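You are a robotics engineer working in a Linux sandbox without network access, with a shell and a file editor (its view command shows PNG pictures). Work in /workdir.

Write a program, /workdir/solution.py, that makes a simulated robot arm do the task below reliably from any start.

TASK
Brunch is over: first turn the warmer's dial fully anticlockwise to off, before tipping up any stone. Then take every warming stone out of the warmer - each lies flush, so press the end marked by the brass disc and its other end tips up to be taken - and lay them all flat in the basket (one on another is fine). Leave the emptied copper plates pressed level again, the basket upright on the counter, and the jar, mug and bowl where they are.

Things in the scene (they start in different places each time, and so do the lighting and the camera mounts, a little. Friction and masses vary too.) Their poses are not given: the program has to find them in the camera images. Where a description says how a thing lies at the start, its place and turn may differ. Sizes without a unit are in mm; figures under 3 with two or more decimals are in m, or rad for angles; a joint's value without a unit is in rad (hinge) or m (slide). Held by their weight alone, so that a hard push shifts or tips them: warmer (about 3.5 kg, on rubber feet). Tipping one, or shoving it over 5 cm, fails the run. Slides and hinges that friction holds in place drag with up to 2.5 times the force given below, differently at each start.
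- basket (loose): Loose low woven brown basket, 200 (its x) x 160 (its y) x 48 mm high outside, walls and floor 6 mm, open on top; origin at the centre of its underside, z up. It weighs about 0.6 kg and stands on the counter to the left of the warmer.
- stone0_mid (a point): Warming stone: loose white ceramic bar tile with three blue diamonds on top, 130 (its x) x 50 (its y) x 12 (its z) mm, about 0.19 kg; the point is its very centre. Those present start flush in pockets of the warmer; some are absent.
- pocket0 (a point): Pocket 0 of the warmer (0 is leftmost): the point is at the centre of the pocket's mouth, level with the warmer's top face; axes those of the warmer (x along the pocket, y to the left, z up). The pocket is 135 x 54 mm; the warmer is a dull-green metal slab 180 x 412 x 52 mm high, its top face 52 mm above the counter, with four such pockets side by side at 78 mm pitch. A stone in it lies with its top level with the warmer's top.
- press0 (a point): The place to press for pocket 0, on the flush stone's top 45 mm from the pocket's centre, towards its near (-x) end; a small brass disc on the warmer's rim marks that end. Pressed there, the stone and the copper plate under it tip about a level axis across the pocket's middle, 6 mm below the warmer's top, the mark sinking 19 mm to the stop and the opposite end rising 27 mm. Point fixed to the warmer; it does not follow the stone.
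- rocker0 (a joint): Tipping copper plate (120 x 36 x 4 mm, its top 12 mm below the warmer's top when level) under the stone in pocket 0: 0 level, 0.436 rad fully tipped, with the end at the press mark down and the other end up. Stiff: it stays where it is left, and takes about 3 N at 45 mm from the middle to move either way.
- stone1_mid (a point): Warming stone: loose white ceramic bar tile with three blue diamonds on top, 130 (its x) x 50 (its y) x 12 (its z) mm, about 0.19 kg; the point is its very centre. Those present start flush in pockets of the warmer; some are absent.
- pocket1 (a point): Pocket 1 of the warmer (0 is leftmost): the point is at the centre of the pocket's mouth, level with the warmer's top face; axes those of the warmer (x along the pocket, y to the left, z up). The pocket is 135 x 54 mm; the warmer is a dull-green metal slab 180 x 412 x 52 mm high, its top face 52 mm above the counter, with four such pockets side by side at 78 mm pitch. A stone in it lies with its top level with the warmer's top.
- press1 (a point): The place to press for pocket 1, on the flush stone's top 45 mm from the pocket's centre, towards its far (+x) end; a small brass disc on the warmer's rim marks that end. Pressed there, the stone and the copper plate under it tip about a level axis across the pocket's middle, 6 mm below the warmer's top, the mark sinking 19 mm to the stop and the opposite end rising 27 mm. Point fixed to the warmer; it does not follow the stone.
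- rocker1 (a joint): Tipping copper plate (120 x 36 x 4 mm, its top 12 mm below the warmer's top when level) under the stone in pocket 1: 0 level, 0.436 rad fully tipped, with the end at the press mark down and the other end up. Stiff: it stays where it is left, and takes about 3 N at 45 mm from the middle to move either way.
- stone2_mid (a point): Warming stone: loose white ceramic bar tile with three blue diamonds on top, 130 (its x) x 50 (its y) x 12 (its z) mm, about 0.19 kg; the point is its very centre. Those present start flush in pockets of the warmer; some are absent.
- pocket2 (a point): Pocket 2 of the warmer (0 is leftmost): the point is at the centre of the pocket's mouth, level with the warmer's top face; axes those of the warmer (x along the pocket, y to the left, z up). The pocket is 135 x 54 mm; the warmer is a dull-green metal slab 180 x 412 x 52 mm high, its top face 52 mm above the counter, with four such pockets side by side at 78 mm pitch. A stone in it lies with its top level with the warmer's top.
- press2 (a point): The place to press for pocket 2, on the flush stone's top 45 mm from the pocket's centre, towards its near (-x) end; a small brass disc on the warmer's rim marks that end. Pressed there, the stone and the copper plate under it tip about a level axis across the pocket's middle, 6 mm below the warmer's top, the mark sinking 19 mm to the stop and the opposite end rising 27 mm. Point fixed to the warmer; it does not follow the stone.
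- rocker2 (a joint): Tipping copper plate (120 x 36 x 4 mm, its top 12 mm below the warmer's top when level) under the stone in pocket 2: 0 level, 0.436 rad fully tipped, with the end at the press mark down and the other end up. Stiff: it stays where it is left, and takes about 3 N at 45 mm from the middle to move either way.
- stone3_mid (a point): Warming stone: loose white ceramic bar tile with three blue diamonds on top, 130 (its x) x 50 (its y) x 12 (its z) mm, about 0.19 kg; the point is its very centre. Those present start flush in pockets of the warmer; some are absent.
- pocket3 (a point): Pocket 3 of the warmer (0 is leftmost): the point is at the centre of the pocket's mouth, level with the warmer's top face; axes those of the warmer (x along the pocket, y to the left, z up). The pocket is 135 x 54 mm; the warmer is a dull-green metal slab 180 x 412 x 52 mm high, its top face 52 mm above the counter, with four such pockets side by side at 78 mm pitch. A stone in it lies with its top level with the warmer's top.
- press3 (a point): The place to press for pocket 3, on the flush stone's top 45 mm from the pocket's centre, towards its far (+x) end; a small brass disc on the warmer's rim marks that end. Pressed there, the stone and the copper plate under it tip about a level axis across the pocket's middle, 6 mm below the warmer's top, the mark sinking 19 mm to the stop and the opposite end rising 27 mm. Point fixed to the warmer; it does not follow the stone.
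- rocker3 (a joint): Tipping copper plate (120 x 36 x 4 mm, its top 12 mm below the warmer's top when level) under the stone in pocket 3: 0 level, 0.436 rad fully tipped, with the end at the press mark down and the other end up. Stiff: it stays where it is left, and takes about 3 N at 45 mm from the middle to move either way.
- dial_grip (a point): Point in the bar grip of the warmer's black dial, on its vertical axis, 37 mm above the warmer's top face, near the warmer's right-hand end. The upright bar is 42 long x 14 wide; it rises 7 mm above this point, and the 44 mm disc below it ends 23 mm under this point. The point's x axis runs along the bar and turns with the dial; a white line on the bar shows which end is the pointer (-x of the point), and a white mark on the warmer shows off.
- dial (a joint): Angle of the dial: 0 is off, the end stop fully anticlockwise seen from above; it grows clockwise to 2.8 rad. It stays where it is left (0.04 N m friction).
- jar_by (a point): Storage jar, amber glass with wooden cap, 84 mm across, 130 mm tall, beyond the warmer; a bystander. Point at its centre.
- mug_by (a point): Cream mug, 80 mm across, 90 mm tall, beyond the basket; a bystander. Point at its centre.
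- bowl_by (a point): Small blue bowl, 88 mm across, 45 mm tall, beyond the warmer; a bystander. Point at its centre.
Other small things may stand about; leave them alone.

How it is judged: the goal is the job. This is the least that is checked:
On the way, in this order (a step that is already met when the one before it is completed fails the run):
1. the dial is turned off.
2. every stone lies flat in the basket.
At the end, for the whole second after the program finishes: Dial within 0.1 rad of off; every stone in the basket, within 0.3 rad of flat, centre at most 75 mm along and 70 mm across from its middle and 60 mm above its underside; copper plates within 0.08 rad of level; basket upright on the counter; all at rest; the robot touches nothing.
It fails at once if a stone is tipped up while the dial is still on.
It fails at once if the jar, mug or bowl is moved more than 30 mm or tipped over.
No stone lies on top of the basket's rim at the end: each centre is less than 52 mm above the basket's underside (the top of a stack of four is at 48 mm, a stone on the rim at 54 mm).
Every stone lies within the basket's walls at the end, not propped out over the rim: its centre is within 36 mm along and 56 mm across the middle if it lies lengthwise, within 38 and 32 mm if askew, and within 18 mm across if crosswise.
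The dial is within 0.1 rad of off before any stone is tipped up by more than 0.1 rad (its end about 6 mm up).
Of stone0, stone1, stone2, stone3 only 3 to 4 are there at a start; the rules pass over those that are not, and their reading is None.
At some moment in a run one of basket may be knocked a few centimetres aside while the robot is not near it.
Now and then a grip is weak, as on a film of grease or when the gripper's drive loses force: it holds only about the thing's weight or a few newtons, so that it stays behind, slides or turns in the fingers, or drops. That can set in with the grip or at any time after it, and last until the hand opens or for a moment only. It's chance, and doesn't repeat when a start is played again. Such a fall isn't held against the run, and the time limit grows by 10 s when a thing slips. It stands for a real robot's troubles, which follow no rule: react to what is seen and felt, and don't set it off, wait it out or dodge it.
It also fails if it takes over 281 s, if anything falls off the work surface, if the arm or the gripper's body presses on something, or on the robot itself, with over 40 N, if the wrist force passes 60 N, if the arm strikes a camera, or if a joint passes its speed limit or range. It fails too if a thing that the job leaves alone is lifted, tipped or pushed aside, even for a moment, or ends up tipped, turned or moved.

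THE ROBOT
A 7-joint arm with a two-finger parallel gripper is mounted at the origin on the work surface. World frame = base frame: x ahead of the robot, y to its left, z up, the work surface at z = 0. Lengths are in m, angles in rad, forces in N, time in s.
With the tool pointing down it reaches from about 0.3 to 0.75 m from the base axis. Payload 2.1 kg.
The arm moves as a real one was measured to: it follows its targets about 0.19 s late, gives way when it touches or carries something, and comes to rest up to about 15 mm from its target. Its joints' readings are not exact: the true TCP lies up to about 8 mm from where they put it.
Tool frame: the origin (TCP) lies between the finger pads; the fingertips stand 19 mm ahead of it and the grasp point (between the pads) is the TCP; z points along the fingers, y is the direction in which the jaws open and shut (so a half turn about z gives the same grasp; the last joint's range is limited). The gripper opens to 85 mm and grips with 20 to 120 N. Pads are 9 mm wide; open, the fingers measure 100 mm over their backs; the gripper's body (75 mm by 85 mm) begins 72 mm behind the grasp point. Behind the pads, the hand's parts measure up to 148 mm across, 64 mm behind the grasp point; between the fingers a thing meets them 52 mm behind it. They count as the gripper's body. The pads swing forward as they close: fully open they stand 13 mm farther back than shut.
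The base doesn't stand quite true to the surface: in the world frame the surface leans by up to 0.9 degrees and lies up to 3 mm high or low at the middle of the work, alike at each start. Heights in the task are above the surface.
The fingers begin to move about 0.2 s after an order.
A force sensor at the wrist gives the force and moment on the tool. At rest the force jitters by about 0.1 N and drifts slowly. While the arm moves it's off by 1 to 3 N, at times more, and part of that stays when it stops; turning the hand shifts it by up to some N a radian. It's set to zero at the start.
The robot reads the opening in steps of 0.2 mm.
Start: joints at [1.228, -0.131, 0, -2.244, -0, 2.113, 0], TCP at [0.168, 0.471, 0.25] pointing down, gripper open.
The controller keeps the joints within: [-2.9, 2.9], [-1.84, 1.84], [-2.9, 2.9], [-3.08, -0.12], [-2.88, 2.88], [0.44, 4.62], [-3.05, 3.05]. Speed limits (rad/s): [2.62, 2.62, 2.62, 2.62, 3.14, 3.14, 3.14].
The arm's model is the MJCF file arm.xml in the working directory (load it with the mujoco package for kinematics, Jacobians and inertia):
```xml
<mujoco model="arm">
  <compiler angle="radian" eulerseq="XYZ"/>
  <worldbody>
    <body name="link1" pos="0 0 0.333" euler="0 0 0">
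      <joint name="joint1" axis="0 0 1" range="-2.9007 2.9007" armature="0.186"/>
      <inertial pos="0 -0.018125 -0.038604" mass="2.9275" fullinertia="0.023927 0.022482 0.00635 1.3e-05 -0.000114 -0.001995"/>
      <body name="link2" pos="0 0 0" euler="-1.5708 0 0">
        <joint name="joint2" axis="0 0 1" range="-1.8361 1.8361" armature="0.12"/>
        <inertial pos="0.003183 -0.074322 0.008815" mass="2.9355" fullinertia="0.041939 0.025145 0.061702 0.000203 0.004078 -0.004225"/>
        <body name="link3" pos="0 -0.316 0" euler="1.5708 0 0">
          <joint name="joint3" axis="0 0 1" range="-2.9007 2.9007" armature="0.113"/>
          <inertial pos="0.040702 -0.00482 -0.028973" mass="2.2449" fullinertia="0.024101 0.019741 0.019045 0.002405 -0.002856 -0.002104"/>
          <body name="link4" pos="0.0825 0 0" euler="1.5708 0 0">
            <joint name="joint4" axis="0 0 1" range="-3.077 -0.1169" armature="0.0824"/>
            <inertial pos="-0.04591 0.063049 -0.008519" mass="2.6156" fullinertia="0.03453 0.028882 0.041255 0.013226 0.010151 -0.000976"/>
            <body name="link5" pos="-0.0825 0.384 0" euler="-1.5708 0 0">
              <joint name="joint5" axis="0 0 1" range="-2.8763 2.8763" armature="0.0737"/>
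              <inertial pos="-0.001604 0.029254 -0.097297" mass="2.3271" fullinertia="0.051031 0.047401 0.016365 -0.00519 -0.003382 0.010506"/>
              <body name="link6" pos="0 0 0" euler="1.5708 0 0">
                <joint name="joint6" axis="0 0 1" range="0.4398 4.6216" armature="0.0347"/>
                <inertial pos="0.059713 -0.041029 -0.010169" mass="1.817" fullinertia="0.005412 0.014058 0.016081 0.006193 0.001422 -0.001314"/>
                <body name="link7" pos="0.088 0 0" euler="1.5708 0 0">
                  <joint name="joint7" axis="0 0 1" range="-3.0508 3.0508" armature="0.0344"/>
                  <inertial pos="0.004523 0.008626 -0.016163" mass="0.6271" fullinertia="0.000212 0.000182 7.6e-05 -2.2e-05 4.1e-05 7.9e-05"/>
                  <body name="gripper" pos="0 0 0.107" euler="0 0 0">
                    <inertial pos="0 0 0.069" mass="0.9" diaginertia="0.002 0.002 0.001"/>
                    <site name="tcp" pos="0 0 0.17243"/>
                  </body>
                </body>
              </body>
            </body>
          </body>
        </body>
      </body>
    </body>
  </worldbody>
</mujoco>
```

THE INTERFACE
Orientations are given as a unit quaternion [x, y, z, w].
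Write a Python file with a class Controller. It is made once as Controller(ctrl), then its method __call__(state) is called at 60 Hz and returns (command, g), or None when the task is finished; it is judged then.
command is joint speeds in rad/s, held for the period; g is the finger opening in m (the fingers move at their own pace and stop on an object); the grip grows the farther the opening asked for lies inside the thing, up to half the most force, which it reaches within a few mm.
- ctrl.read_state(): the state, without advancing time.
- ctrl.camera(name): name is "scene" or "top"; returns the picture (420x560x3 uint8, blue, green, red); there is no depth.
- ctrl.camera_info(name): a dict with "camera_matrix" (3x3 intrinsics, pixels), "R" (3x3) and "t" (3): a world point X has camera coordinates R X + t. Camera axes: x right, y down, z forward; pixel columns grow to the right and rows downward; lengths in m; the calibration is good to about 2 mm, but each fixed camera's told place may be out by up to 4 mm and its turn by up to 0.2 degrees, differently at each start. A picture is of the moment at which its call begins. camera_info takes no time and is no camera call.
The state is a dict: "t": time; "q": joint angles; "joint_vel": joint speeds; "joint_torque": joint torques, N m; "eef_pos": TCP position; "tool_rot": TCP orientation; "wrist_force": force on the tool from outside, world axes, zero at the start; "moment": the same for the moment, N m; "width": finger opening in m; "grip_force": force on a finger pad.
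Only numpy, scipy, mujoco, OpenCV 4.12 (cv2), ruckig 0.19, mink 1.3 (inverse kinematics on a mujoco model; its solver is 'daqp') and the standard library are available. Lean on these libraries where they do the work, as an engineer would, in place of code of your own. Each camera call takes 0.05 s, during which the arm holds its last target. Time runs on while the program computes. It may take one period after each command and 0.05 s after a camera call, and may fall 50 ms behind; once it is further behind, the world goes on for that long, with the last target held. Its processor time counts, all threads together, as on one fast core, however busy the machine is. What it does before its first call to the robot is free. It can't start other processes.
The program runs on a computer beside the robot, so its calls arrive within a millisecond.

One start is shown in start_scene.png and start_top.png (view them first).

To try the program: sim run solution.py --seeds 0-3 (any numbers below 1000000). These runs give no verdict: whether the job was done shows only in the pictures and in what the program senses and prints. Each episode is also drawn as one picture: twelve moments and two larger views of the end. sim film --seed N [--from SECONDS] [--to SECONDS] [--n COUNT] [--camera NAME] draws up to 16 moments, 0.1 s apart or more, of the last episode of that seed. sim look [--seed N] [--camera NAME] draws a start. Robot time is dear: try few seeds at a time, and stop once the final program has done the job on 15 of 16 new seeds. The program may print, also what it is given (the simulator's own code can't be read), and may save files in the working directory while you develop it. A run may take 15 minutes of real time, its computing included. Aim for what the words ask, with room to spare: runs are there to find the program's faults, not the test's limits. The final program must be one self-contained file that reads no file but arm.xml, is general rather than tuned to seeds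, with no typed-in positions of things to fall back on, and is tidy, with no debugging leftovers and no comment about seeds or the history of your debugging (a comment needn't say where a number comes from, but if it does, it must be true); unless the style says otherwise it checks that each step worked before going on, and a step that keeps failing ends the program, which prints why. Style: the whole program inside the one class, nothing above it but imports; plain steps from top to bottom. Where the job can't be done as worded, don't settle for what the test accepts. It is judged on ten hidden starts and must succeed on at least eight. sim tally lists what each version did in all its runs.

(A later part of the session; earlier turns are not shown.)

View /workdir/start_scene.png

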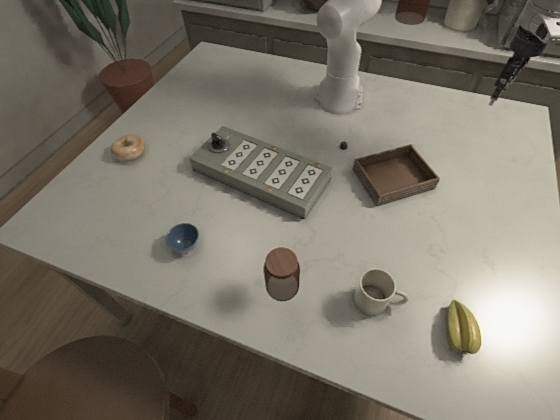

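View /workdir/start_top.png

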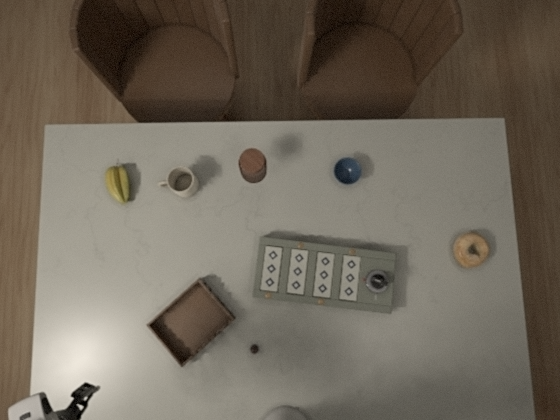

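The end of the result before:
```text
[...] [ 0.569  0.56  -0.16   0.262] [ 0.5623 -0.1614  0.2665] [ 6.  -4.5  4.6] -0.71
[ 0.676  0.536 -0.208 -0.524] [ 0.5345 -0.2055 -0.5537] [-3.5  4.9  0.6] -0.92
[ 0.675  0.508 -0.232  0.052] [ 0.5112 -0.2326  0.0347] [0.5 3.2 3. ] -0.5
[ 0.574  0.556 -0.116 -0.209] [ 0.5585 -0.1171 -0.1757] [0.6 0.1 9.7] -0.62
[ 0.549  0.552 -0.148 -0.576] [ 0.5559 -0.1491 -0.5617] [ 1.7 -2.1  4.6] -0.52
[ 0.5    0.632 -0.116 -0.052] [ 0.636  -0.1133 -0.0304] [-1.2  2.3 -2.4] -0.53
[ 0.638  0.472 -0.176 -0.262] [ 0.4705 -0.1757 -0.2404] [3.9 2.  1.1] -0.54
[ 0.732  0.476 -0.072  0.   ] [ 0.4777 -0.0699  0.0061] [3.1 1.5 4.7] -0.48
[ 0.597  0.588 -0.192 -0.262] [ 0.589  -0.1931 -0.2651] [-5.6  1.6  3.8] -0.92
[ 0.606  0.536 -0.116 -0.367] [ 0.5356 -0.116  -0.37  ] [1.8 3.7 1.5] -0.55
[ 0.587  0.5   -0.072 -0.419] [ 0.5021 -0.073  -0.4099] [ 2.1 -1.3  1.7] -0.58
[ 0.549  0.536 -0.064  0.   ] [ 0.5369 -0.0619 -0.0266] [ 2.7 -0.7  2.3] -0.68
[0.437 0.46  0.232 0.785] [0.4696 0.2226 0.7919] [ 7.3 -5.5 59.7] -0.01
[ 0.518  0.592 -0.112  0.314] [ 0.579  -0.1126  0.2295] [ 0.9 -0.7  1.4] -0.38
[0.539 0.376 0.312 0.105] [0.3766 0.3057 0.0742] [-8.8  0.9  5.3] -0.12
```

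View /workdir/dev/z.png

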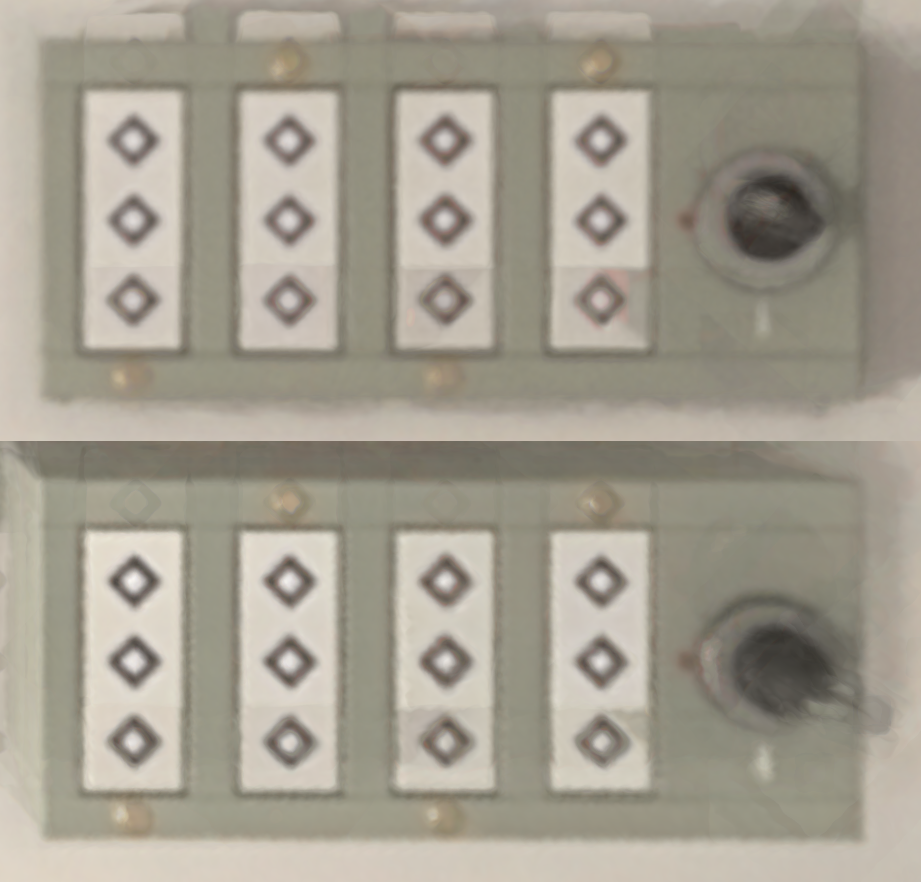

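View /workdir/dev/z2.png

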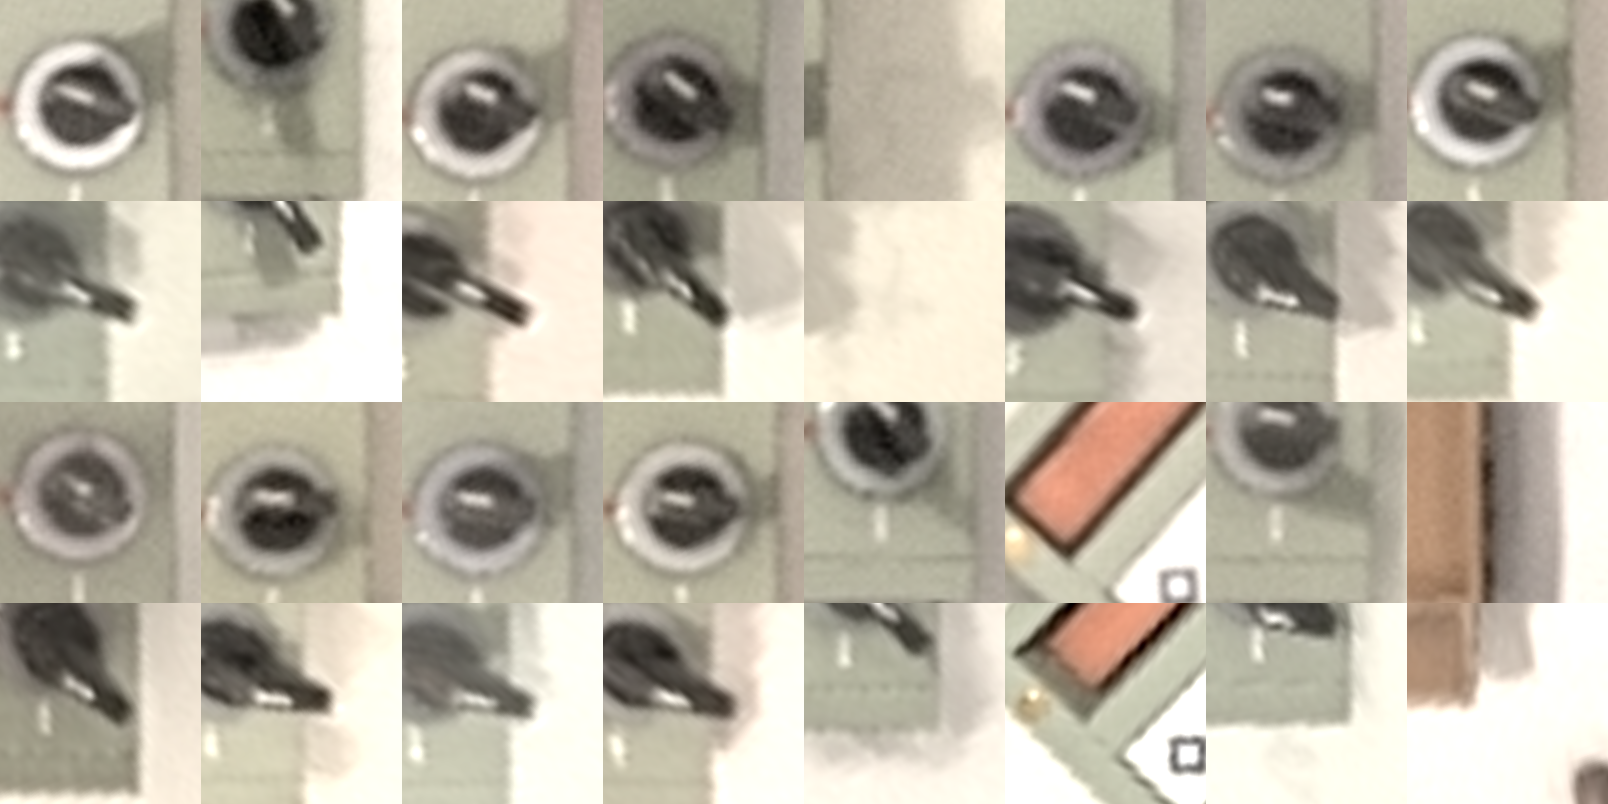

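```bash
cd /workdir; cat > dev/arm.py <<'E'
import numpy as np, pickle, mujoco, mink
from ruckig import Ruckig, InputParameter, Trajectory, Synchronization
from scipy.spatial.transform import Rotation as Ro
class Controller:
    def __init__(s, ctrl):
        s.c=ctrl; s.m=mujoco.MjModel.from_xml_path('arm.xml'); s.cf=mink.Configuration(s.m)
        s.task=mink.FrameTask('tcp','site',1.,.5); s.post=mink.PostureTask(s.m,cost=np.array([0,0,.02,0,0,0,0])+1e-4)
        s.g=.085; s.job=s.run(); s.log=[]; s.pics=[]
    def __call__(s, st):
        s.st=st
        v=next(s.job,None)
        if v is None:
            pickle.dump((s.log,s.pics),open('dev/arm.pkl','wb')); return None
        s.log.append(dict(st,ref=s.ref.copy(),qt=s.cf.q.copy(),g=s.g)); return v,s.g
    def step(s):
        R=Ro.from_euler('ZYX',s.ref[3:]).as_matrix()@np.diag([1,-1,-1])
        s.task.set_target(mink.SE3.from_rotation_and_translation(mink.SO3.from_matrix(R),s.ref[:3]))
        v=mink.solve_ik(s.cf,[s.task,s.post],1/60,'daqp',damping=1e-6); s.cf.integrate_inplace(v,1/60); return v
    def move(s,goal,v=.35,stop=None):
        i=InputParameter(6); i.current_position=s.ref; i.target_position=goal; i.max_velocity=[v]*3+[1.2]*3; i.max_acceleration=[.8]*3+[3]*3; i.max_jerk=[4]*3+[15]*3; i.synchronization=Synchronization.Phase
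        T=Trajectory(6); Ruckig(6).calculate(i,T)
        for t in np.arange(1/60,T.duration+1/60,1/60):
            s.ref=np.array(T.at_time(min(t,T.duration))[0]); yield s.step()
            if stop and stop(): return
    def wait(s,t):
        for _ in range(int(t*60)): yield s.step()
    def snap(s): s.pics.append((s.st,{n:(s.c.camera(n),s.c.camera_info(n)) for n in('top','scene')}))
    def run(s):
        s.cf.update(s.st['q']); s.post.set_target(s.st['q']); s.ref=np.r_[s.st['eef_pos'],1.228,0,0]
        a=-.4525; c=np.array([.480,-.111]); W=lambda x,y,z:np.r_[c+[x*np.cos(a)-y*np.sin(a),x*np.sin(a)+y*np.cos(a)],z,a,0,0]
        yield from s.move(W(0,.085,.16)); yield from s.wait(1.2); s.snap()
        s.g=0; yield from s.wait(1.2); s.snap()
        yield from s.move(W(0,.085,.1)); yield from s.wait(1)
        f=s.st['wrist_force'][2]
        yield from s.move(W(0,.085,.02),.02,lambda:s.st['wrist_force'][2]-f>15); yield from s.wait(1); s.snap()
        yield from s.move(W(0,.085,.12),.1); yield from s.wait(1)
        yield from s.move(W(0,.105,.12),.01); yield from s.wait(.5)
        yield from s.move(W(0,.085,.12),.01); yield from s.wait(.5)
        yield from s.move(W(.02,.085,.12),.01); yield from s.wait(.5)
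        yield from s.move(W(0,.085,.12),.01); yield from s.wait(.5)
        s.g=.06
        yield from s.move(W(0,.085,.12)+[0,0,0,-1.8,0,0]); yield from s.wait(1); s.snap()
E
sim run dev/arm.py --seeds 0; python -c "import matplotlib"
```

```text
seed 0: ran (26.3 s)
  peaks (forces smoothed over 0.04 s; joint_speed as a share of its limit): {'wrist_N': 17.64, 'joint_speed': 0.39}
seed 0 drawn, picture: /workdir/pics/film_17_0.png
1 run
Traceback (most recent call last):
  File "<string>", line 1, in <module>
    import matplotlib
ModuleNotFoundError: No module named 'matplotlib'
```

```bash
cd /workdir; cat > dev/a.py <<'E'
import pickle,numpy as np,cv2
np.set_printoptions(precision=1,suppress=True,linewidth=200)
L,P=pickle.load(open('dev/arm.pkl','rb'))
for l in L[::15]: print('%.2f'%l['t'],l['ref'][:3]*1e3,(l['eef_pos']-l['ref'][:3])*1e3,(l['q']-l['qt'])*1e3,l['wrist_force'],l['moment']*100,round(l['width']*1e3,1))
o=[]
for st,p in P:
    r=[]
    for n in p:
        im,i=p[n];u=i['camera_matrix']@(i['R']@st['eef_pos']+i['t']);u=u[:2]/u[2]
        c=cv2.resize(cv2.getRectSubPix(im,(120,120),tuple(u)),None,fx=4,fy=4,interpolation=cv2.INTER_CUBIC);cv2.circle(c,(240,240),3,(0,0,255),-1);r.append(c)
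    o.append(np.vstack(r))
cv2.imwrite('dev/z.png',cv2.convertScaleAbs(np.hstack(o),alpha=1.4))
E
python dev/a.py
```

View /workdir/dev/z.png

```text
0.00 [168.  470.6 250. ] [-0.  0.  0.] [ 0.   0.5  0.   0.7  0.  -0.9  0. ] [0. 0. 0.] [-0.4 -0.2 -0.5] 85.3
0.25 [176.6 458.2 247.8] [-8.5 12.3  2.1] [ 24.7  23.9   0.   32.1   0.   -9.1 -16.4] [-0.3  0.1  0.2] [1.5 1.3 0.7] 85.0
0.50 [216.7 400.2 237.4] [-34.2  54.4   5.1] [114.6 110.9  -0.1 134.6   0.  -40.2 -60.2] [-1.1  1.5  0.6] [14.6  7.3 -0. ] 85.0
0.75 [276.3 313.8 222.1] [-41.7  78.5   7.5] [188.2 133.1  -5.6 157.5   0.  -53.6 -65.8] [-2.3 -0.7  1.2] [11.6 -2.6 -1.7] 85.0
1.00 [336.8 226.3 206.5] [-38.   72.9   9.8] [208.2  60.3 -15.8  90.    0.  -56.6 -60.2] [ 1.8 -0.2 -1.2] [ 1.9 -9.8  0.5] 85.0
1.25 [397.3 138.8 190.9] [-43.   68.6  11.8] [207.5 -40.2 -16.7  -0.3   0.  -55.9 -62.7] [ 1.1 -0.6 -0.3] [ 1.6 -9.4 -1.4] 85.0
1.50 [457.6  51.6 175.3] [-52.5  65.3  15.3] [ 183.  -144.2  -16.7 -105.1    0.   -37.3  -87. ] [ 2.  -0.3 -0.1] [-3.6 -6.2 -3. ] 85.0
1.75 [503.6 -14.9 163.5] [-47.4  46.7  14.5] [ 114.7 -161.5  -16.7 -147.6    0.    -4.6  -95.7] [ 1.9 -1.5 -0.3] [ -9.4 -10.2  -1.8] 85.0
2.00 [517.  -34.4 160. ] [-21.1   7.9   4.7] [ 29.5 -67.4 -16.7 -71.    0.    5.3 -57.6] [ 2.4 -4.   0.2] [-16.8 -14.1  -2.7] 85.0
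2.25 [517.2 -34.6 160. ] [-6.9 -4.  -3.2] [  7.3  -9.2 -15.8 -20.    0.    5.3 -28. ] [ 1.8 -2.8 -0.1] [ -7.  -12.1  -3.6] 85.0
2.50 [517.2 -34.6 160. ] [-4.8 -0.9 -2.8] [  7.3  -5.9  -9.6 -15.    0.    5.4 -17.7] [ 1.4 -2.6  0.1] [ -3.2 -11.7  -3.4] 85.0
2.75 [517.2 -34.6 160. ] [-4.7 -0.8 -2.7] [  7.3  -5.9  -9.4 -14.7   0.    5.4 -16.9] [ 1.3 -2.7 -0.2] [ -6.1 -11.1  -3.4] 85.0
3.00 [517.2 -34.6 160. ] [-4.7 -0.8 -2.7] [  7.3  -5.9  -9.4 -14.7   0.    5.4 -16.8] [ 1.7 -3.1 -0.2] [ -5.9 -10.8  -1.3] 85.0
3.25 [517.2 -34.6 160. ] [-4.7 -0.8 -2.7] [  7.3  -5.9  -9.4 -14.7   0.    5.4 -16.8] [ 1.7 -2.8 -0.1] [ -5.3 -11.2  -1.6] 85.0
3.60 [517.2 -34.6 160. ] [-4.7 -0.8 -2.7] [  7.3  -5.9  -9.4 -14.7  -0.    5.4 -16.8] [ 1.5 -2.7 -0.4] [ -6.3 -10.7  -1.6] 83.7
3.85 [517.2 -34.6 160. ] [-4.7 -0.8 -2.7] [  7.3  -5.9  -9.4 -14.7   0.    5.4 -16.8] [ 1.5 -2.7 -0.3] [ -5.7 -11.5  -2.6] 46.6
4.10 [517.2 -34.6 160. ] [-4.7 -0.8 -2.6] [  7.3  -5.9  -9.4 -14.7   0.    5.4 -16.8] [ 1.5 -2.9 -0.2] [ -4.6 -11.   -2.8] 9.0
4.35 [517.2 -34.6 160. ] [-4.7 -0.8 -2.6] [  7.3  -5.9  -9.4 -14.7   0.    5.4 -16.8] [ 1.7 -2.9 -0. ] [ -5.1 -12.3  -2.7] 0.0
4.70 [517.2 -34.6 160. ] [-4.7 -0.8 -2.6] [  7.3  -6.   -9.4 -14.7  -0.    5.3 -16.8] [ 1.5 -2.5 -0.1] [ -5.7 -12.3  -3.5] 0.0
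4.95 [517.2 -34.6 145.7] [-4.7 -0.8 11.5] [  7.3 -30.1  -9.4  -3.2   0.  -30.4 -16.8] [ 1.8 -2.6  0. ] [ -3.6 -10.9  -3.6] 0.0
5.20 [517.2 -34.6 110.2] [-2.6 -1.  33.7] [  7.3 -68.7  -9.4  14.    0.  -85.4 -16.7] [ 1.8 -3.6  0. ] [ -5.6 -13.4  -4.2] 0.0
5.45 [517.2 -34.6 100. ] [-3.2 -1.1  8.2] [  7.3 -19.2  -9.4   2.7   0.  -32.  -16.7] [ 1.2 -2.7 -0.5] [ -2.6 -11.2  -3.1] 0.0
5.70 [517.2 -34.6 100. ] [-3.1 -1.2 -3.4] [  7.3   6.7  -9.4   2.2   0.   -9.6 -16.7] [ 1.3 -2.5  0.2] [ -4.2 -10.9  -1.7] 0.0
5.95 [517.2 -34.6 100. ] [-2.6 -1.2 -3.3] [  7.3   6.7  -9.4   2.3   0.   -7.8 -16.7] [ 1.8 -2.6 -0.1] [ -5.5 -11.7  -3. ] 0.0
6.20 [517.2 -34.6 100. ] [-2.6 -1.2 -3.2] [  7.3   6.7  -9.4   2.3   0.   -7.7 -16.7] [ 1.7 -2.5  0.1] [ -3.9 -13.2  -2.4] 0.0
6.45 [517.2 -34.6 100. ] [-2.6 -1.2 -3.3] [  7.3   6.7  -9.4   2.3  -0.   -7.7 -16.6] [ 1.6 -2.5 -0. ] [ -5.6 -12.6  -2.9] 0.0
6.70 [517.2 -34.6  96.4] [-2.5 -1.2  0.3] [  7.3  -0.7  -9.4   3.6   0.  -16.1 -16.7] [ 1.8 -2.6  0. ] [ -3.9 -14.   -1.2] 0.0
6.95 [517.2 -34.6  91.4] [-1.9 -1.3  5.1] [  7.3 -10.1  -9.4   5.2   0.  -24.9 -16.7] [ 1.4 -2.5  0.4] [ -5.  -11.7  -2.6] 0.0
7.20 [517.2 -34.6  86.4] [-1.4 -1.3  5.8] [  7.3 -10.9  -9.4   6.5   0.  -26.9 -16.7] [ 1.5 -2.4  0. ] [ -4.7 -13.3  -2.5] 0.0
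7.45 [517.2 -34.6  81.4] [-1.3 -1.4  5.3] [  7.3  -9.5  -9.4   7.    0.  -26.5 -16.6] [ 1.7 -2.4  0.1] [ -4.8 -12.2  -3.1] 0.0
7.70 [517.2 -34.6  76.4] [-1.3 -1.4  5.3] [  7.3  -9.6  -9.4   7.   -0.  -26.6 -16.6] [ 1.6 -2.5 -0.1] [ -4.4 -11.8  -2.6] 0.0
7.95 [517.2 -34.6  71.4] [-1.2 -1.4  5.3] [  7.3  -9.9  -9.4   6.8   0.  -26.6 -16.6] [ 1.6 -2.5  0.2] [ -3.8 -12.5  -3. ] 0.0
8.20 [517.2 -34.6  66.4] [-0.8 -1.4  7.6] [  7.3 -14.8  -9.4   6.9   0.  -30.  -16.6] [ 0.9 -2.5  3.3] [ 0.  13.8 -2.5] 0.0
8.45 [517.2 -34.6  61.4] [-0.3 -1.5 12.5] [  7.3 -26.   -9.4   6.3  -0.  -37.6 -16.5] [ 0.  -2.4  6.6] [ 2.  34.7 -2.9] 0.0
8.70 [517.2 -34.6  56.4] [ 0.6 -1.6 17.4] [  7.3 -37.1  -9.4   5.4   0.  -43.7 -16.5] [-0.4 -2.5  9.4] [ 2.2 53.3 -2.6] 0.0
8.95 [517.2 -34.6  51.4] [ 1.  -1.6 22.3] [  7.3 -48.5  -9.4   4.8  -0.  -52.4 -16.5] [-2.2 -2.  13.7] [ 11.6 101.1  -3.3] 0.0
9.20 [517.2 -34.6  49.4] [ 1.  -1.6 24.2] [  7.3 -53.2  -9.4   4.2   0.  -56.1 -16.4] [-3.3 -2.  16.9] [ 16.3 139.   -2.1] 0.0
9.45 [517.2 -34.6  49.4] [ 1.  -1.6 24.2] [  7.3 -53.2  -9.4   4.2   0.  -56.1 -16.4] [-3.2 -2.  16.9] [ 16.3 140.5  -1.1] 0.0
9.70 [517.2 -34.6  49.4] [ 1.  -1.6 24.2] [  7.3 -53.2  -9.4   4.2   0.  -56.1 -16.4] [-3.3 -2.1 17.1] [ 16.2 140.3  -2. ] 0.0
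9.95 [517.2 -34.6  49.4] [ 1.  -1.6 24.2] [  7.3 -53.2  -9.4   4.2   0.  -56.1 -16.4] [-3.2 -2.  17.2] [ 16.8 138.3  -1.1] 0.0
10.30 [517.2 -34.6  51.7] [ 1.  -1.6 21.9] [  7.3 -47.9  -9.4   4.3   0.  -50.9 -16.4] [-3.3 -2.2 17.1] [ 17.6 139.8  -3. ] 0.0
10.55 [517.2 -34.6  73.6] [ 1.1 -1.6  0.2] [  7.3   1.6  -9.4   2.7   0.    0.7 -16.4] [-2.2 -2.  10.7] [ 11.1 109.3  -2.7] 0.0
10.80 [517.2 -34.6  98.6] [  1.6  -1.6 -23.7] [  7.3  53.   -9.4  -4.    0.   60.6 -16.4] [ 1.2 -3.1 -0.4] [-5.  -9.4 -2.9] 0.0
11.05 [517.2 -34.6 118.8] [  2.9  -1.6 -27.1] [  7.3  59.2  -9.4  -7.    0.   72.3 -16.4] [ 2.8 -2.4 -0.2] [ -5.8 -10.4  -4.2] 0.0
11.30 [517.2 -34.6 120. ] [ 3.7 -1.6 -6.9] [  7.3  16.5  -9.4  -2.8   0.   31.6 -16.4] [ 1.2 -3.1  0.8] [ -4.3 -10.4  -2.8] 0.0
11.55 [517.2 -34.6 120. ] [ 3.2 -1.5 -4.6] [  7.3  11.   -9.4  -2.8   0.   25.5 -16.4] [ 1.8 -2.4 -0.1] [-4.8 -9.7 -1.1] 0.0
11.80 [517.2 -34.6 120. ] [ 3.1 -1.5 -4.6] [  7.3  11.1  -9.4  -2.8  -0.   25.1 -16.4] [ 1.9 -2.5  0. ] [ -3.2 -10.3  -1.2] 0.0
12.05 [517.2 -34.6 120. ] [ 3.1 -1.5 -4.6] [  7.3  11.   -9.4  -2.8   0.   25.1 -16.4] [ 1.4 -2.6 -0.1] [ -3.8 -10.2  -2.6] 0.0
12.30 [517.5 -33.9 120. ] [ 2.8 -2.2 -4.6] [  6.   10.3  -9.4  -3.7   0.   25.3 -17.8] [ 1.5 -2.4 -0.3] [ -4.2 -10.5  -2. ] 0.0
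12.55 [518.7 -31.4 120. ] [ 1.6 -4.2 -4.6] [  1.    7.6  -8.6  -7.4   0.   26.3 -21.6] [ 1.7 -2.5  0.1] [-5.1 -9.4 -3.7] 0.0
12.80 [519.9 -28.9 120. ] [ 0.5 -4.8 -4.6] [ -3.9   4.9  -4.9 -11.2   0.   27.4 -22.6] [ 1.6 -2.4  0.1] [ -3.4 -10.3  -3.2] 0.0
13.05 [521.1 -26.4 120. ] [-0.6 -5.4 -4.6] [ -8.8   2.2  -1.5 -15.    0.   28.4 -23.5] [ 1.7 -2.9  0.1] [ -6.  -10.1  -2.8] 0.0
13.30 [522.3 -23.9 120. ] [-1.7 -5.6 -4.6] [-10.6  -0.6  -0.3 -18.7   0.   29.5 -23.9] [ 1.8 -3.  -0.5] [-6.8 -9.  -2.1] 0.0
13.55 [523.6 -21.4 120. ] [-2.1 -5.5 -4.1] [-10.5  -3.4  -0.1 -21.4   0.   30.6 -23.7] [ 1.5 -2.5  0. ] [-4.4 -8.7 -2.9] 0.0
13.80 [524.8 -18.9 120. ] [-2.4 -5.5 -3.4] [-10.6  -6.2  -0.1 -23.4   0.   30.9 -23.7] [ 1.3 -3.1  0.2] [ -5.7 -10.6  -3.2] 0.0
14.05 [525.9 -16.6 120. ] [-2.7 -5.3 -2.7] [-10.2  -8.8  -0.1 -25.    0.   30.5 -23.3] [ 1.3 -2.4  0. ] [-4.5 -8.  -3.3] 0.0
14.30 [525.9 -16.6 120. ] [-2.1 -3.4 -2.1] [ -6.5  -8.8  -0.1 -23.4   0.   29.3 -19.7] [ 1.7 -2.5  0.1] [-4.2 -7.9 -3.1] 0.0
14.55 [525.9 -16.6 120. ] [-2.1 -3.3 -2.1] [ -6.4  -8.9  -0.1 -23.3   0.   29.2 -19.5] [ 1.5 -2.7  0.1] [-6.4 -8.9 -4.1] 0.0
14.80 [525.1 -18.2 120. ] [-1.3 -1.6 -2.1] [ -3.2  -6.9  -0.1 -20.6   0.   28.4 -16.3] [ 1.5 -2.9 -0.1] [-4.2 -8.7 -1.8] 0.0
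15.05 [523.9 -20.7 120. ] [-0.2  0.9 -2.1] [  1.7  -4.1  -0.1 -16.7   0.   27.  -11.4] [ 1.6 -2.9  0.2] [-5.1 -9.3 -3. ] 0.0
15.30 [522.7 -23.2 120. ] [ 0.9  3.2 -2.2] [  6.2  -1.3  -0.1 -12.8   0.   25.5  -6.6] [ 1.6 -2.7 -0.1] [ -5.  -10.2  -2.6] 0.0
15.55 [521.5 -25.7 120. ] [ 1.9  3.6 -2.2] [ 7.   1.5 -0.1 -8.9  0.  24.  -1.7] [ 1.5 -3.2 -0.3] [-5.9 -7.  -3.8] 0.0
15.80 [520.2 -28.2 120. ] [ 2.9  3.6 -2.2] [ 7.2  4.3 -0.1 -5.1  0.  22.5  3.2] [ 1.7 -2.4 -0.1] [ -4.  -10.2  -3.5] 0.0
16.05 [519.  -30.7 120. ] [ 3.9  3.8 -2.3] [ 7.7  7.  -0.  -1.4  0.  21.1  8.2] [ 1.5 -2.7 -0. ] [-5.  -8.9 -1.4] 0.0
16.30 [517.8 -33.2 120. ] [ 4.9  3.9 -2.3] [ 8.2  9.6 -0.1  2.3  0.  19.7 13.1] [ 1.8 -2.9 -0.2] [-5.1 -8.8 -2.5] 0.0
16.55 [517.2 -34.6 120. ] [ 5.3  2.9 -2.4] [ 6.3 11.1 -0.1  4.3  0.  18.8 15.7] [ 1.5 -2.3  0. ] [-5.7 -8.9 -2.3] 0.0
16.80 [517.2 -34.6 120. ] [ 5.1  2.  -2.4] [ 4.6 11.  -0.1  4.1  0.  18.7 15.7] [ 1.8 -2.4  0.2] [-3.6 -8.5 -2.4] 0.0
17.05 [517.4 -34.6 120. ] [ 4.9  2.1 -2.4] [ 4.7 10.5 -0.1  3.4  0.  18.9 15.9] [ 1.7 -2.6 -0.1] [ -4.9 -10.2  -2.1] 0.0
17.30 [519.8 -35.9 120. ] [ 2.5  3.2 -2.4] [ 6.6  4.1 -0.1 -5.5  0.  21.4 17.9] [ 1.4 -2.7 -0.1] [-3.7 -8.8 -2.9] 0.0
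17.55 [522.3 -37.1 120. ] [-0.1  3.6 -2.4] [  6.9  -2.4  -0.1 -14.6   0.   23.9  19.8] [ 1.8 -2.5 -0.5] [-6.5 -8.4 -2.7] 0.0
17.80 [524.8 -38.3 120. ] [-2.7  3.7 -2.4] [  6.8  -9.   -0.1 -23.7  -0.   26.5  20.7] [ 1.6 -2.3  0. ] [-4.1 -8.6 -2.6] 0.0
18.05 [527.3 -39.5 120. ] [-4.4  3.9 -1.8] [  6.8 -15.2  -0.1 -31.    0.   29.1  20.8] [ 1.6 -2.6  0.2] [-4.5 -9.3 -2.8] 0.0
18.30 [529.8 -40.7 120. ] [-4.4  3.9 -1.4] [  6.8 -17.6  -0.  -33.4   0.   31.3  20.8] [ 2.1 -2.8  0.1] [-5.3 -7.  -1.9] 0.0
18.55 [532.3 -41.9 120. ] [-4.4  3.9 -1.5] [  6.8 -17.4  -0.1 -33.7   0.   32.   20.7] [ 1.5 -2.5  0.3] [-5.3 -8.9 -3.1] 0.0
18.80 [534.8 -43.1 120. ] [-4.4  3.9 -1.5] [  6.7 -17.3  -0.1 -33.8   0.   32.   20.7] [ 1.5 -2.3 -0.2] [-3.9 -7.9 -4.6] 0.0
19.05 [535.2 -43.3 120. ] [-2.5  3.  -1.6] [  5.2 -12.1  -0.1 -26.7   0.   30.   19.3] [ 1.8 -3.   0.1] [-5.8 -9.9 -2.8] 0.0
19.30 [535.2 -43.3 120. ] [-2.   2.8 -1.8] [  5.  -10.1  -0.1 -24.5   0.   29.5  19. ] [ 1.4 -2.7  0.1] [-4.  -9.5 -3. ] 0.0
19.55 [534.  -42.7 120. ] [-0.8  2.2 -1.8] [  4.1  -7.   -0.  -20.1   0.   28.1  18.1] [ 1.5 -2.7 -0.3] [-5.3 -9.6 -3.6] 0.0
19.80 [531.5 -41.5 120. ] [ 1.5  1.  -1.9] [  2.2  -0.5  -0.1 -10.8   0.   24.7  16.2] [ 1.6 -2.2  0.1] [-4.7 -9.6 -4.5] 0.0
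20.05 [529.  -40.3 120. ] [ 3.8 -0.2 -2. ] [ 0.3  6.1 -0.1 -1.6  0.  21.1 14.3] [ 1.4 -2.7 -0.2] [-4.  -9.3 -4.1] 0.0
20.30 [526.5 -39.1 120. ] [ 6.  -1.4 -2.1] [-1.6 12.6 -0.1  7.5  0.  17.6 12.4] [ 1.6 -2.6  0.3] [-4.9 -7.8 -3. ] 0.0
20.55 [524.  -37.9 120. ] [ 7.2 -2.5 -3.1] [-3.6 19.2 -0.1 14.2  0.  14.9 10.4] [ 1.6 -2.8 -0.1] [ -5.9 -10.7  -2.9] 0.0
20.80 [521.5 -36.7 120. ] [ 7.7 -3.4 -4.7] [-5.6 25.7  0.3 19.3  0.  12.4  8.5] [ 1.7 -2.9  0.1] [ -5.5 -10.4  -1.9] 0.0
21.05 [519.  -35.4 120. ] [ 8.3 -3.6 -6.1] [-6.6 32.   0.8 24.4  0.   9.9  6.4] [ 1.6 -2.7  0.1] [ -3.7 -12.2  -4.2] 0.0
21.30 [517.2 -34.6 120. ] [ 7.7 -3.3 -6.6] [-6.2 32.8  0.8 24.6  0.   8.1  5. ] [ 1.7 -2.1 -0.1] [ -4.  -12.2  -3.1] 0.0
21.55 [517.2 -34.6 120. ] [ 6.  -2.6 -6.1] [-5.1 27.7  0.8 19.   0.   8.1  5. ] [ 1.2 -2.2  0. ] [ -5.2 -10.8  -3. ] 0.0
21.80 [517.2 -34.6 120. ] [ 5.7 -2.6 -6. ] [-5.1 26.7  0.8 18.1  0.   8.1  5. ] [ 1.9 -2.6 -0.1] [ -3.8 -12.6  -3.7] 0.0
22.05 [517.2 -34.6 120. ] [ 5.7 -2.6 -6. ] [ -5.1  26.7   0.8  18.    0.    8.1 -41.7] [ 1.7 -2.5  0.1] [ -5.8 -11.4  -1.8] 6.0
22.30 [517.2 -34.6 120. ] [ 5.7 -2.6 -6. ] [  -5.1   26.7    0.8   18.    -0.     8.1 -192.3] [ 1.9 -2.2  0. ] [ -4.5 -10.1  -1.3] 43.4
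22.55 [517.2 -34.6 120. ] [ 5.6 -2.6 -6. ] [  -5.1   26.7    0.8   18.     0.     8.1 -263.6] [ 1.1 -3.5 -0.7] [ -7.4 -11.2  -2.9] 60.0
22.80 [517.2 -34.6 120. ] [ 5.6 -2.6 -6.1] [  -5.1   26.7    0.8   17.8    0.     8.1 -273.2] [ 0.8 -3.5 -0.5] [ -8.2 -13.4  -2.6] 60.0
23.05 [517.2 -34.6 120. ] [ 5.5 -2.6 -6.1] [  -5.1   26.7    0.8   17.7    0.     8.1 -274.3] [-0.6 -4.4  1.1] [-12.4 -11.3  -3.7] 60.0
23.30 [517.2 -34.6 120. ] [ 5.4 -2.6 -6.2] [  -5.1   26.7    0.8   17.5   -0.     8.1 -274.5] [-0.2 -4.1  0.7] [-14.2  -9.3  -2.8] 60.0
23.55 [517.2 -34.6 120. ] [ 5.4 -2.6 -6.2] [  -5.1   26.7    0.8   17.4    0.     8.1 -231.4] [-0.2 -3.8 -0. ] [-15.4 -11.4  -3. ] 60.0
23.80 [517.2 -34.6 120. ] [ 5.4 -2.6 -6.2] [ -5.1  26.7   0.8  17.4  -0.    8.1 -97.7] [-0.6 -3.5 -0.1] [-15.8  -7.1  -3.3] 60.0
24.05 [517.2 -34.6 120. ] [ 5.4 -2.6 -6.2] [ -5.1  26.7   0.8  17.4   0.    8.1 -28.7] [-1.4 -3.6 -0.3] [-17.4  -6.1  -3.2] 60.0
24.30 [517.2 -34.6 120. ] [ 5.3 -2.6 -6.2] [ -5.1  26.7   0.8  17.4   0.    8.1 -19.4] [-1.1 -4.  -0. ] [-16.6  -7.7  -2.2] 60.0
24.55 [517.2 -34.6 120. ] [ 5.3 -2.6 -6.3] [ -5.1  26.7   0.8  17.4   0.    8.1 -18.3] [-1.  -4.1 -0.2] [-17.2  -5.8  -3.9] 60.0
24.80 [517.2 -34.6 120. ] [ 5.4 -2.6 -6.2] [ -5.1  26.7   0.8  17.4   0.    8.1 -18.1] [-1.1 -3.5  0. ] [-16.7  -6.1  -2.4] 60.0
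```

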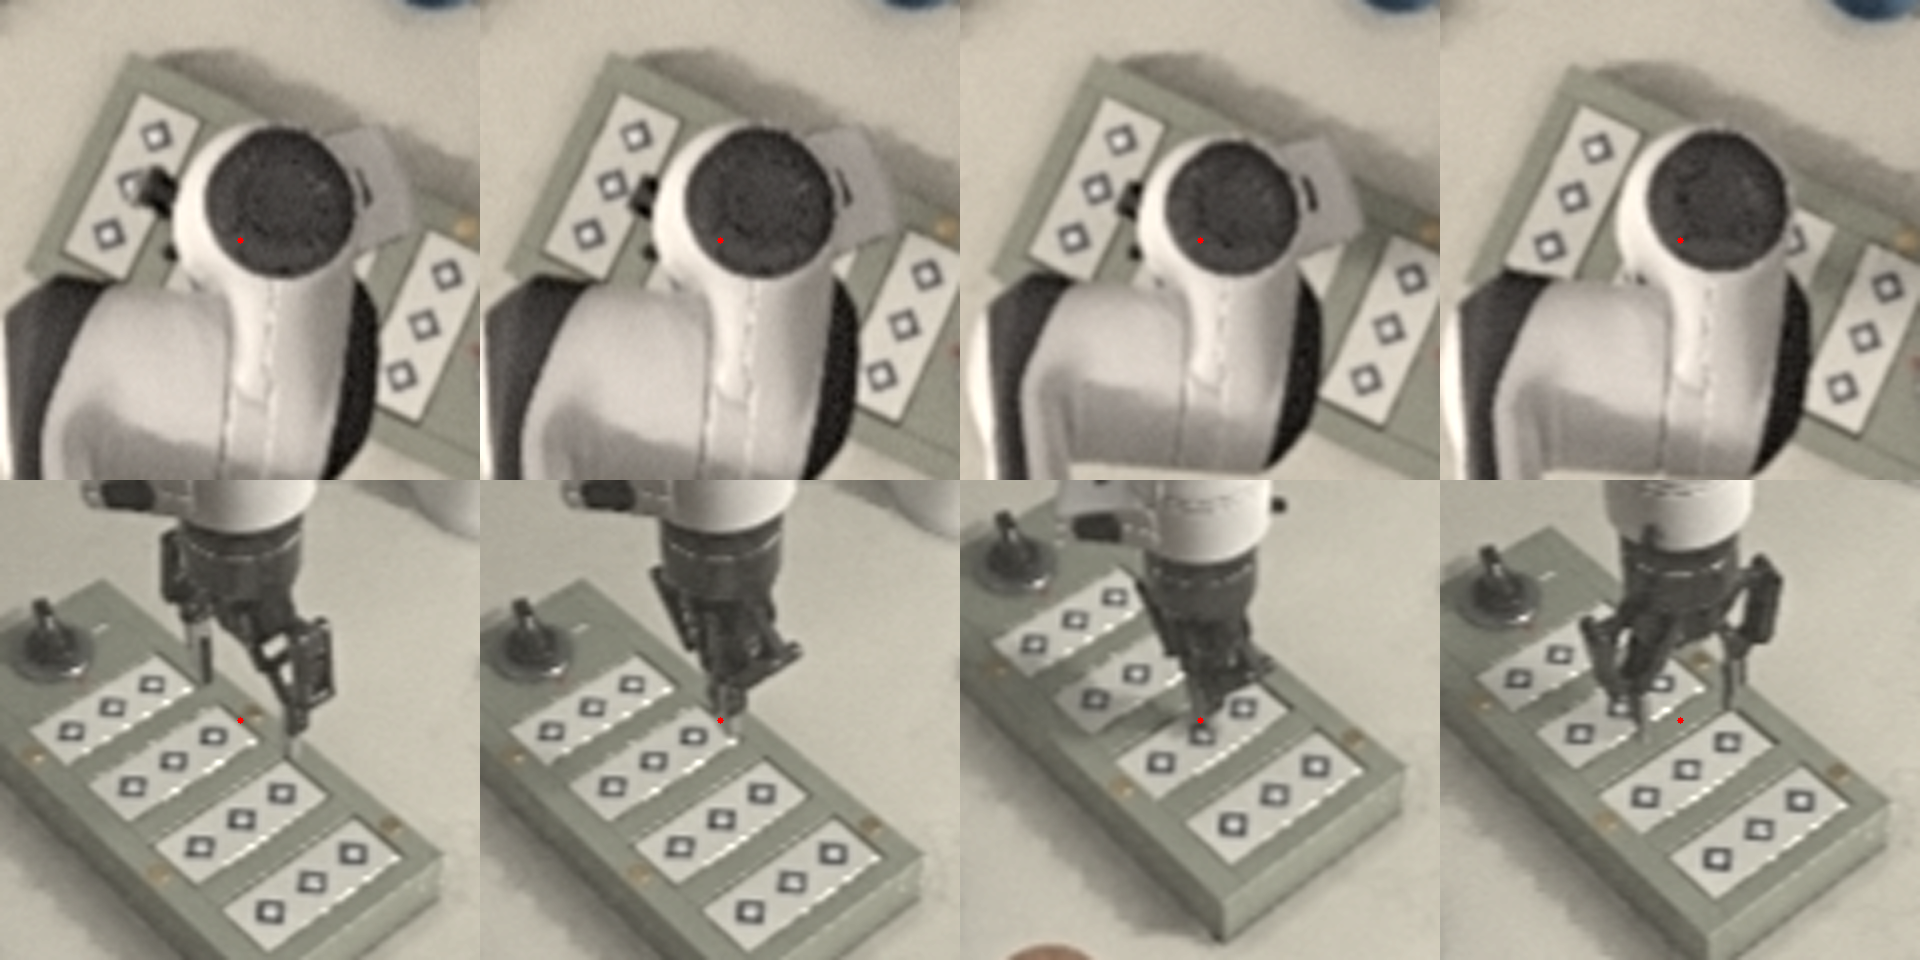

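```bash
cd /workdir; cat > dev/fit.py <<'E'
import pickle,numpy as np
from scipy.optimize import least_squares
L,P=pickle.load(open('dev/arm.pkl','rb'))
q=np.array([l['q'] for l in L]);qt=np.array([l['qt'] for l in L]);t=np.array([l['t'] for l in L])
def sim(u,q0,tau,t2,d,lo,hi):
    u=np.interp(np.arange(len(u))-d*60,np.arange(len(u)),u);x=q0;v=0;o=[]
    for k in range(len(u)):
        o.append(x);e=u[k]-x;e-=np.clip(e,lo,hi);v+=(e/tau-v)*(1-np.exp(-1/60/t2));x+=v/60
    return np.array(o)
ok=(t<8)|(t>11)
for j in(0,1,3,5,6):
    r=least_squares(lambda p:(sim(qt[:,j],q[0,j],*p)-q[:,j])[ok],[.15,.03,.04,-.01,.01],bounds=([.02,.002,0,-.1,-.01],[.5,.3,.2,.01,.1]),diff_step=.02);print(j,r.x.round(3),np.std(r.fun).round(4))
print(np.std(q[190:230],0)*1e3)
for k in range(478,560,4):print(round(t[k],2),L[k]['eef_pos'][2].round(4),L[k]['wrist_force'].round(1))
E
python dev/fit.py
```

```text
0 [ 0.096  0.026  0.102 -0.006  0.006] 0.0012
1 [ 0.213  0.092  0.051 -0.019  0.006] 0.007
3 [ 0.215  0.096  0.035 -0.014  0.023] 0.0048
5 [ 0.155  0.076  0.093 -0.028  0.005] 0.0045
6 [ 0.148  0.021  0.066 -0.019  0.019] 0.0033
[0.00599295 0.00680993 0.0081968  0.02160258 0.00583224 0.00550454
 0.00630484]
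8.17 0.074 [ 0.1 -2.4  4.7]
8.23 0.074 [ 0.7 -2.4  4.2]
8.3 0.074 [ 0.7 -2.5  4.5]
8.37 0.074 [ 0.2 -2.8  5.2]
8.43 0.0739 [-0.1 -2.7  6.2]
8.5 0.0739 [ 0.2 -2.3  6.9]
8.57 0.0739 [ 0.  -2.4  7.6]
8.63 0.0738 [-0.2 -2.7  8.1]
8.7 0.0738 [-0.4 -2.5  9.4]
8.77 0.0738 [-0.4 -2.4 10. ]
8.83 0.0738 [-1.5 -2.3 11.7]
8.9 0.0737 [-1.8 -2.2 12.6]
8.97 0.0737 [-2.2 -2.2 14. ]
9.03 0.0737 [-2.4 -2.1 15.2]
9.1 0.0736 [-3.  -1.8 16.1]
9.17 0.0736 [-3.3 -2.1 17.1]
9.23 0.0736 [-3.3 -2.  17. ]
9.3 0.0736 [-3.2 -2.1 17. ]
9.37 0.0736 [-3.  -2.2 16.9]
9.43 0.0736 [-3.1 -2.2 17. ]
9.5 0.0736 [-3.4 -2.1 16.8]
```

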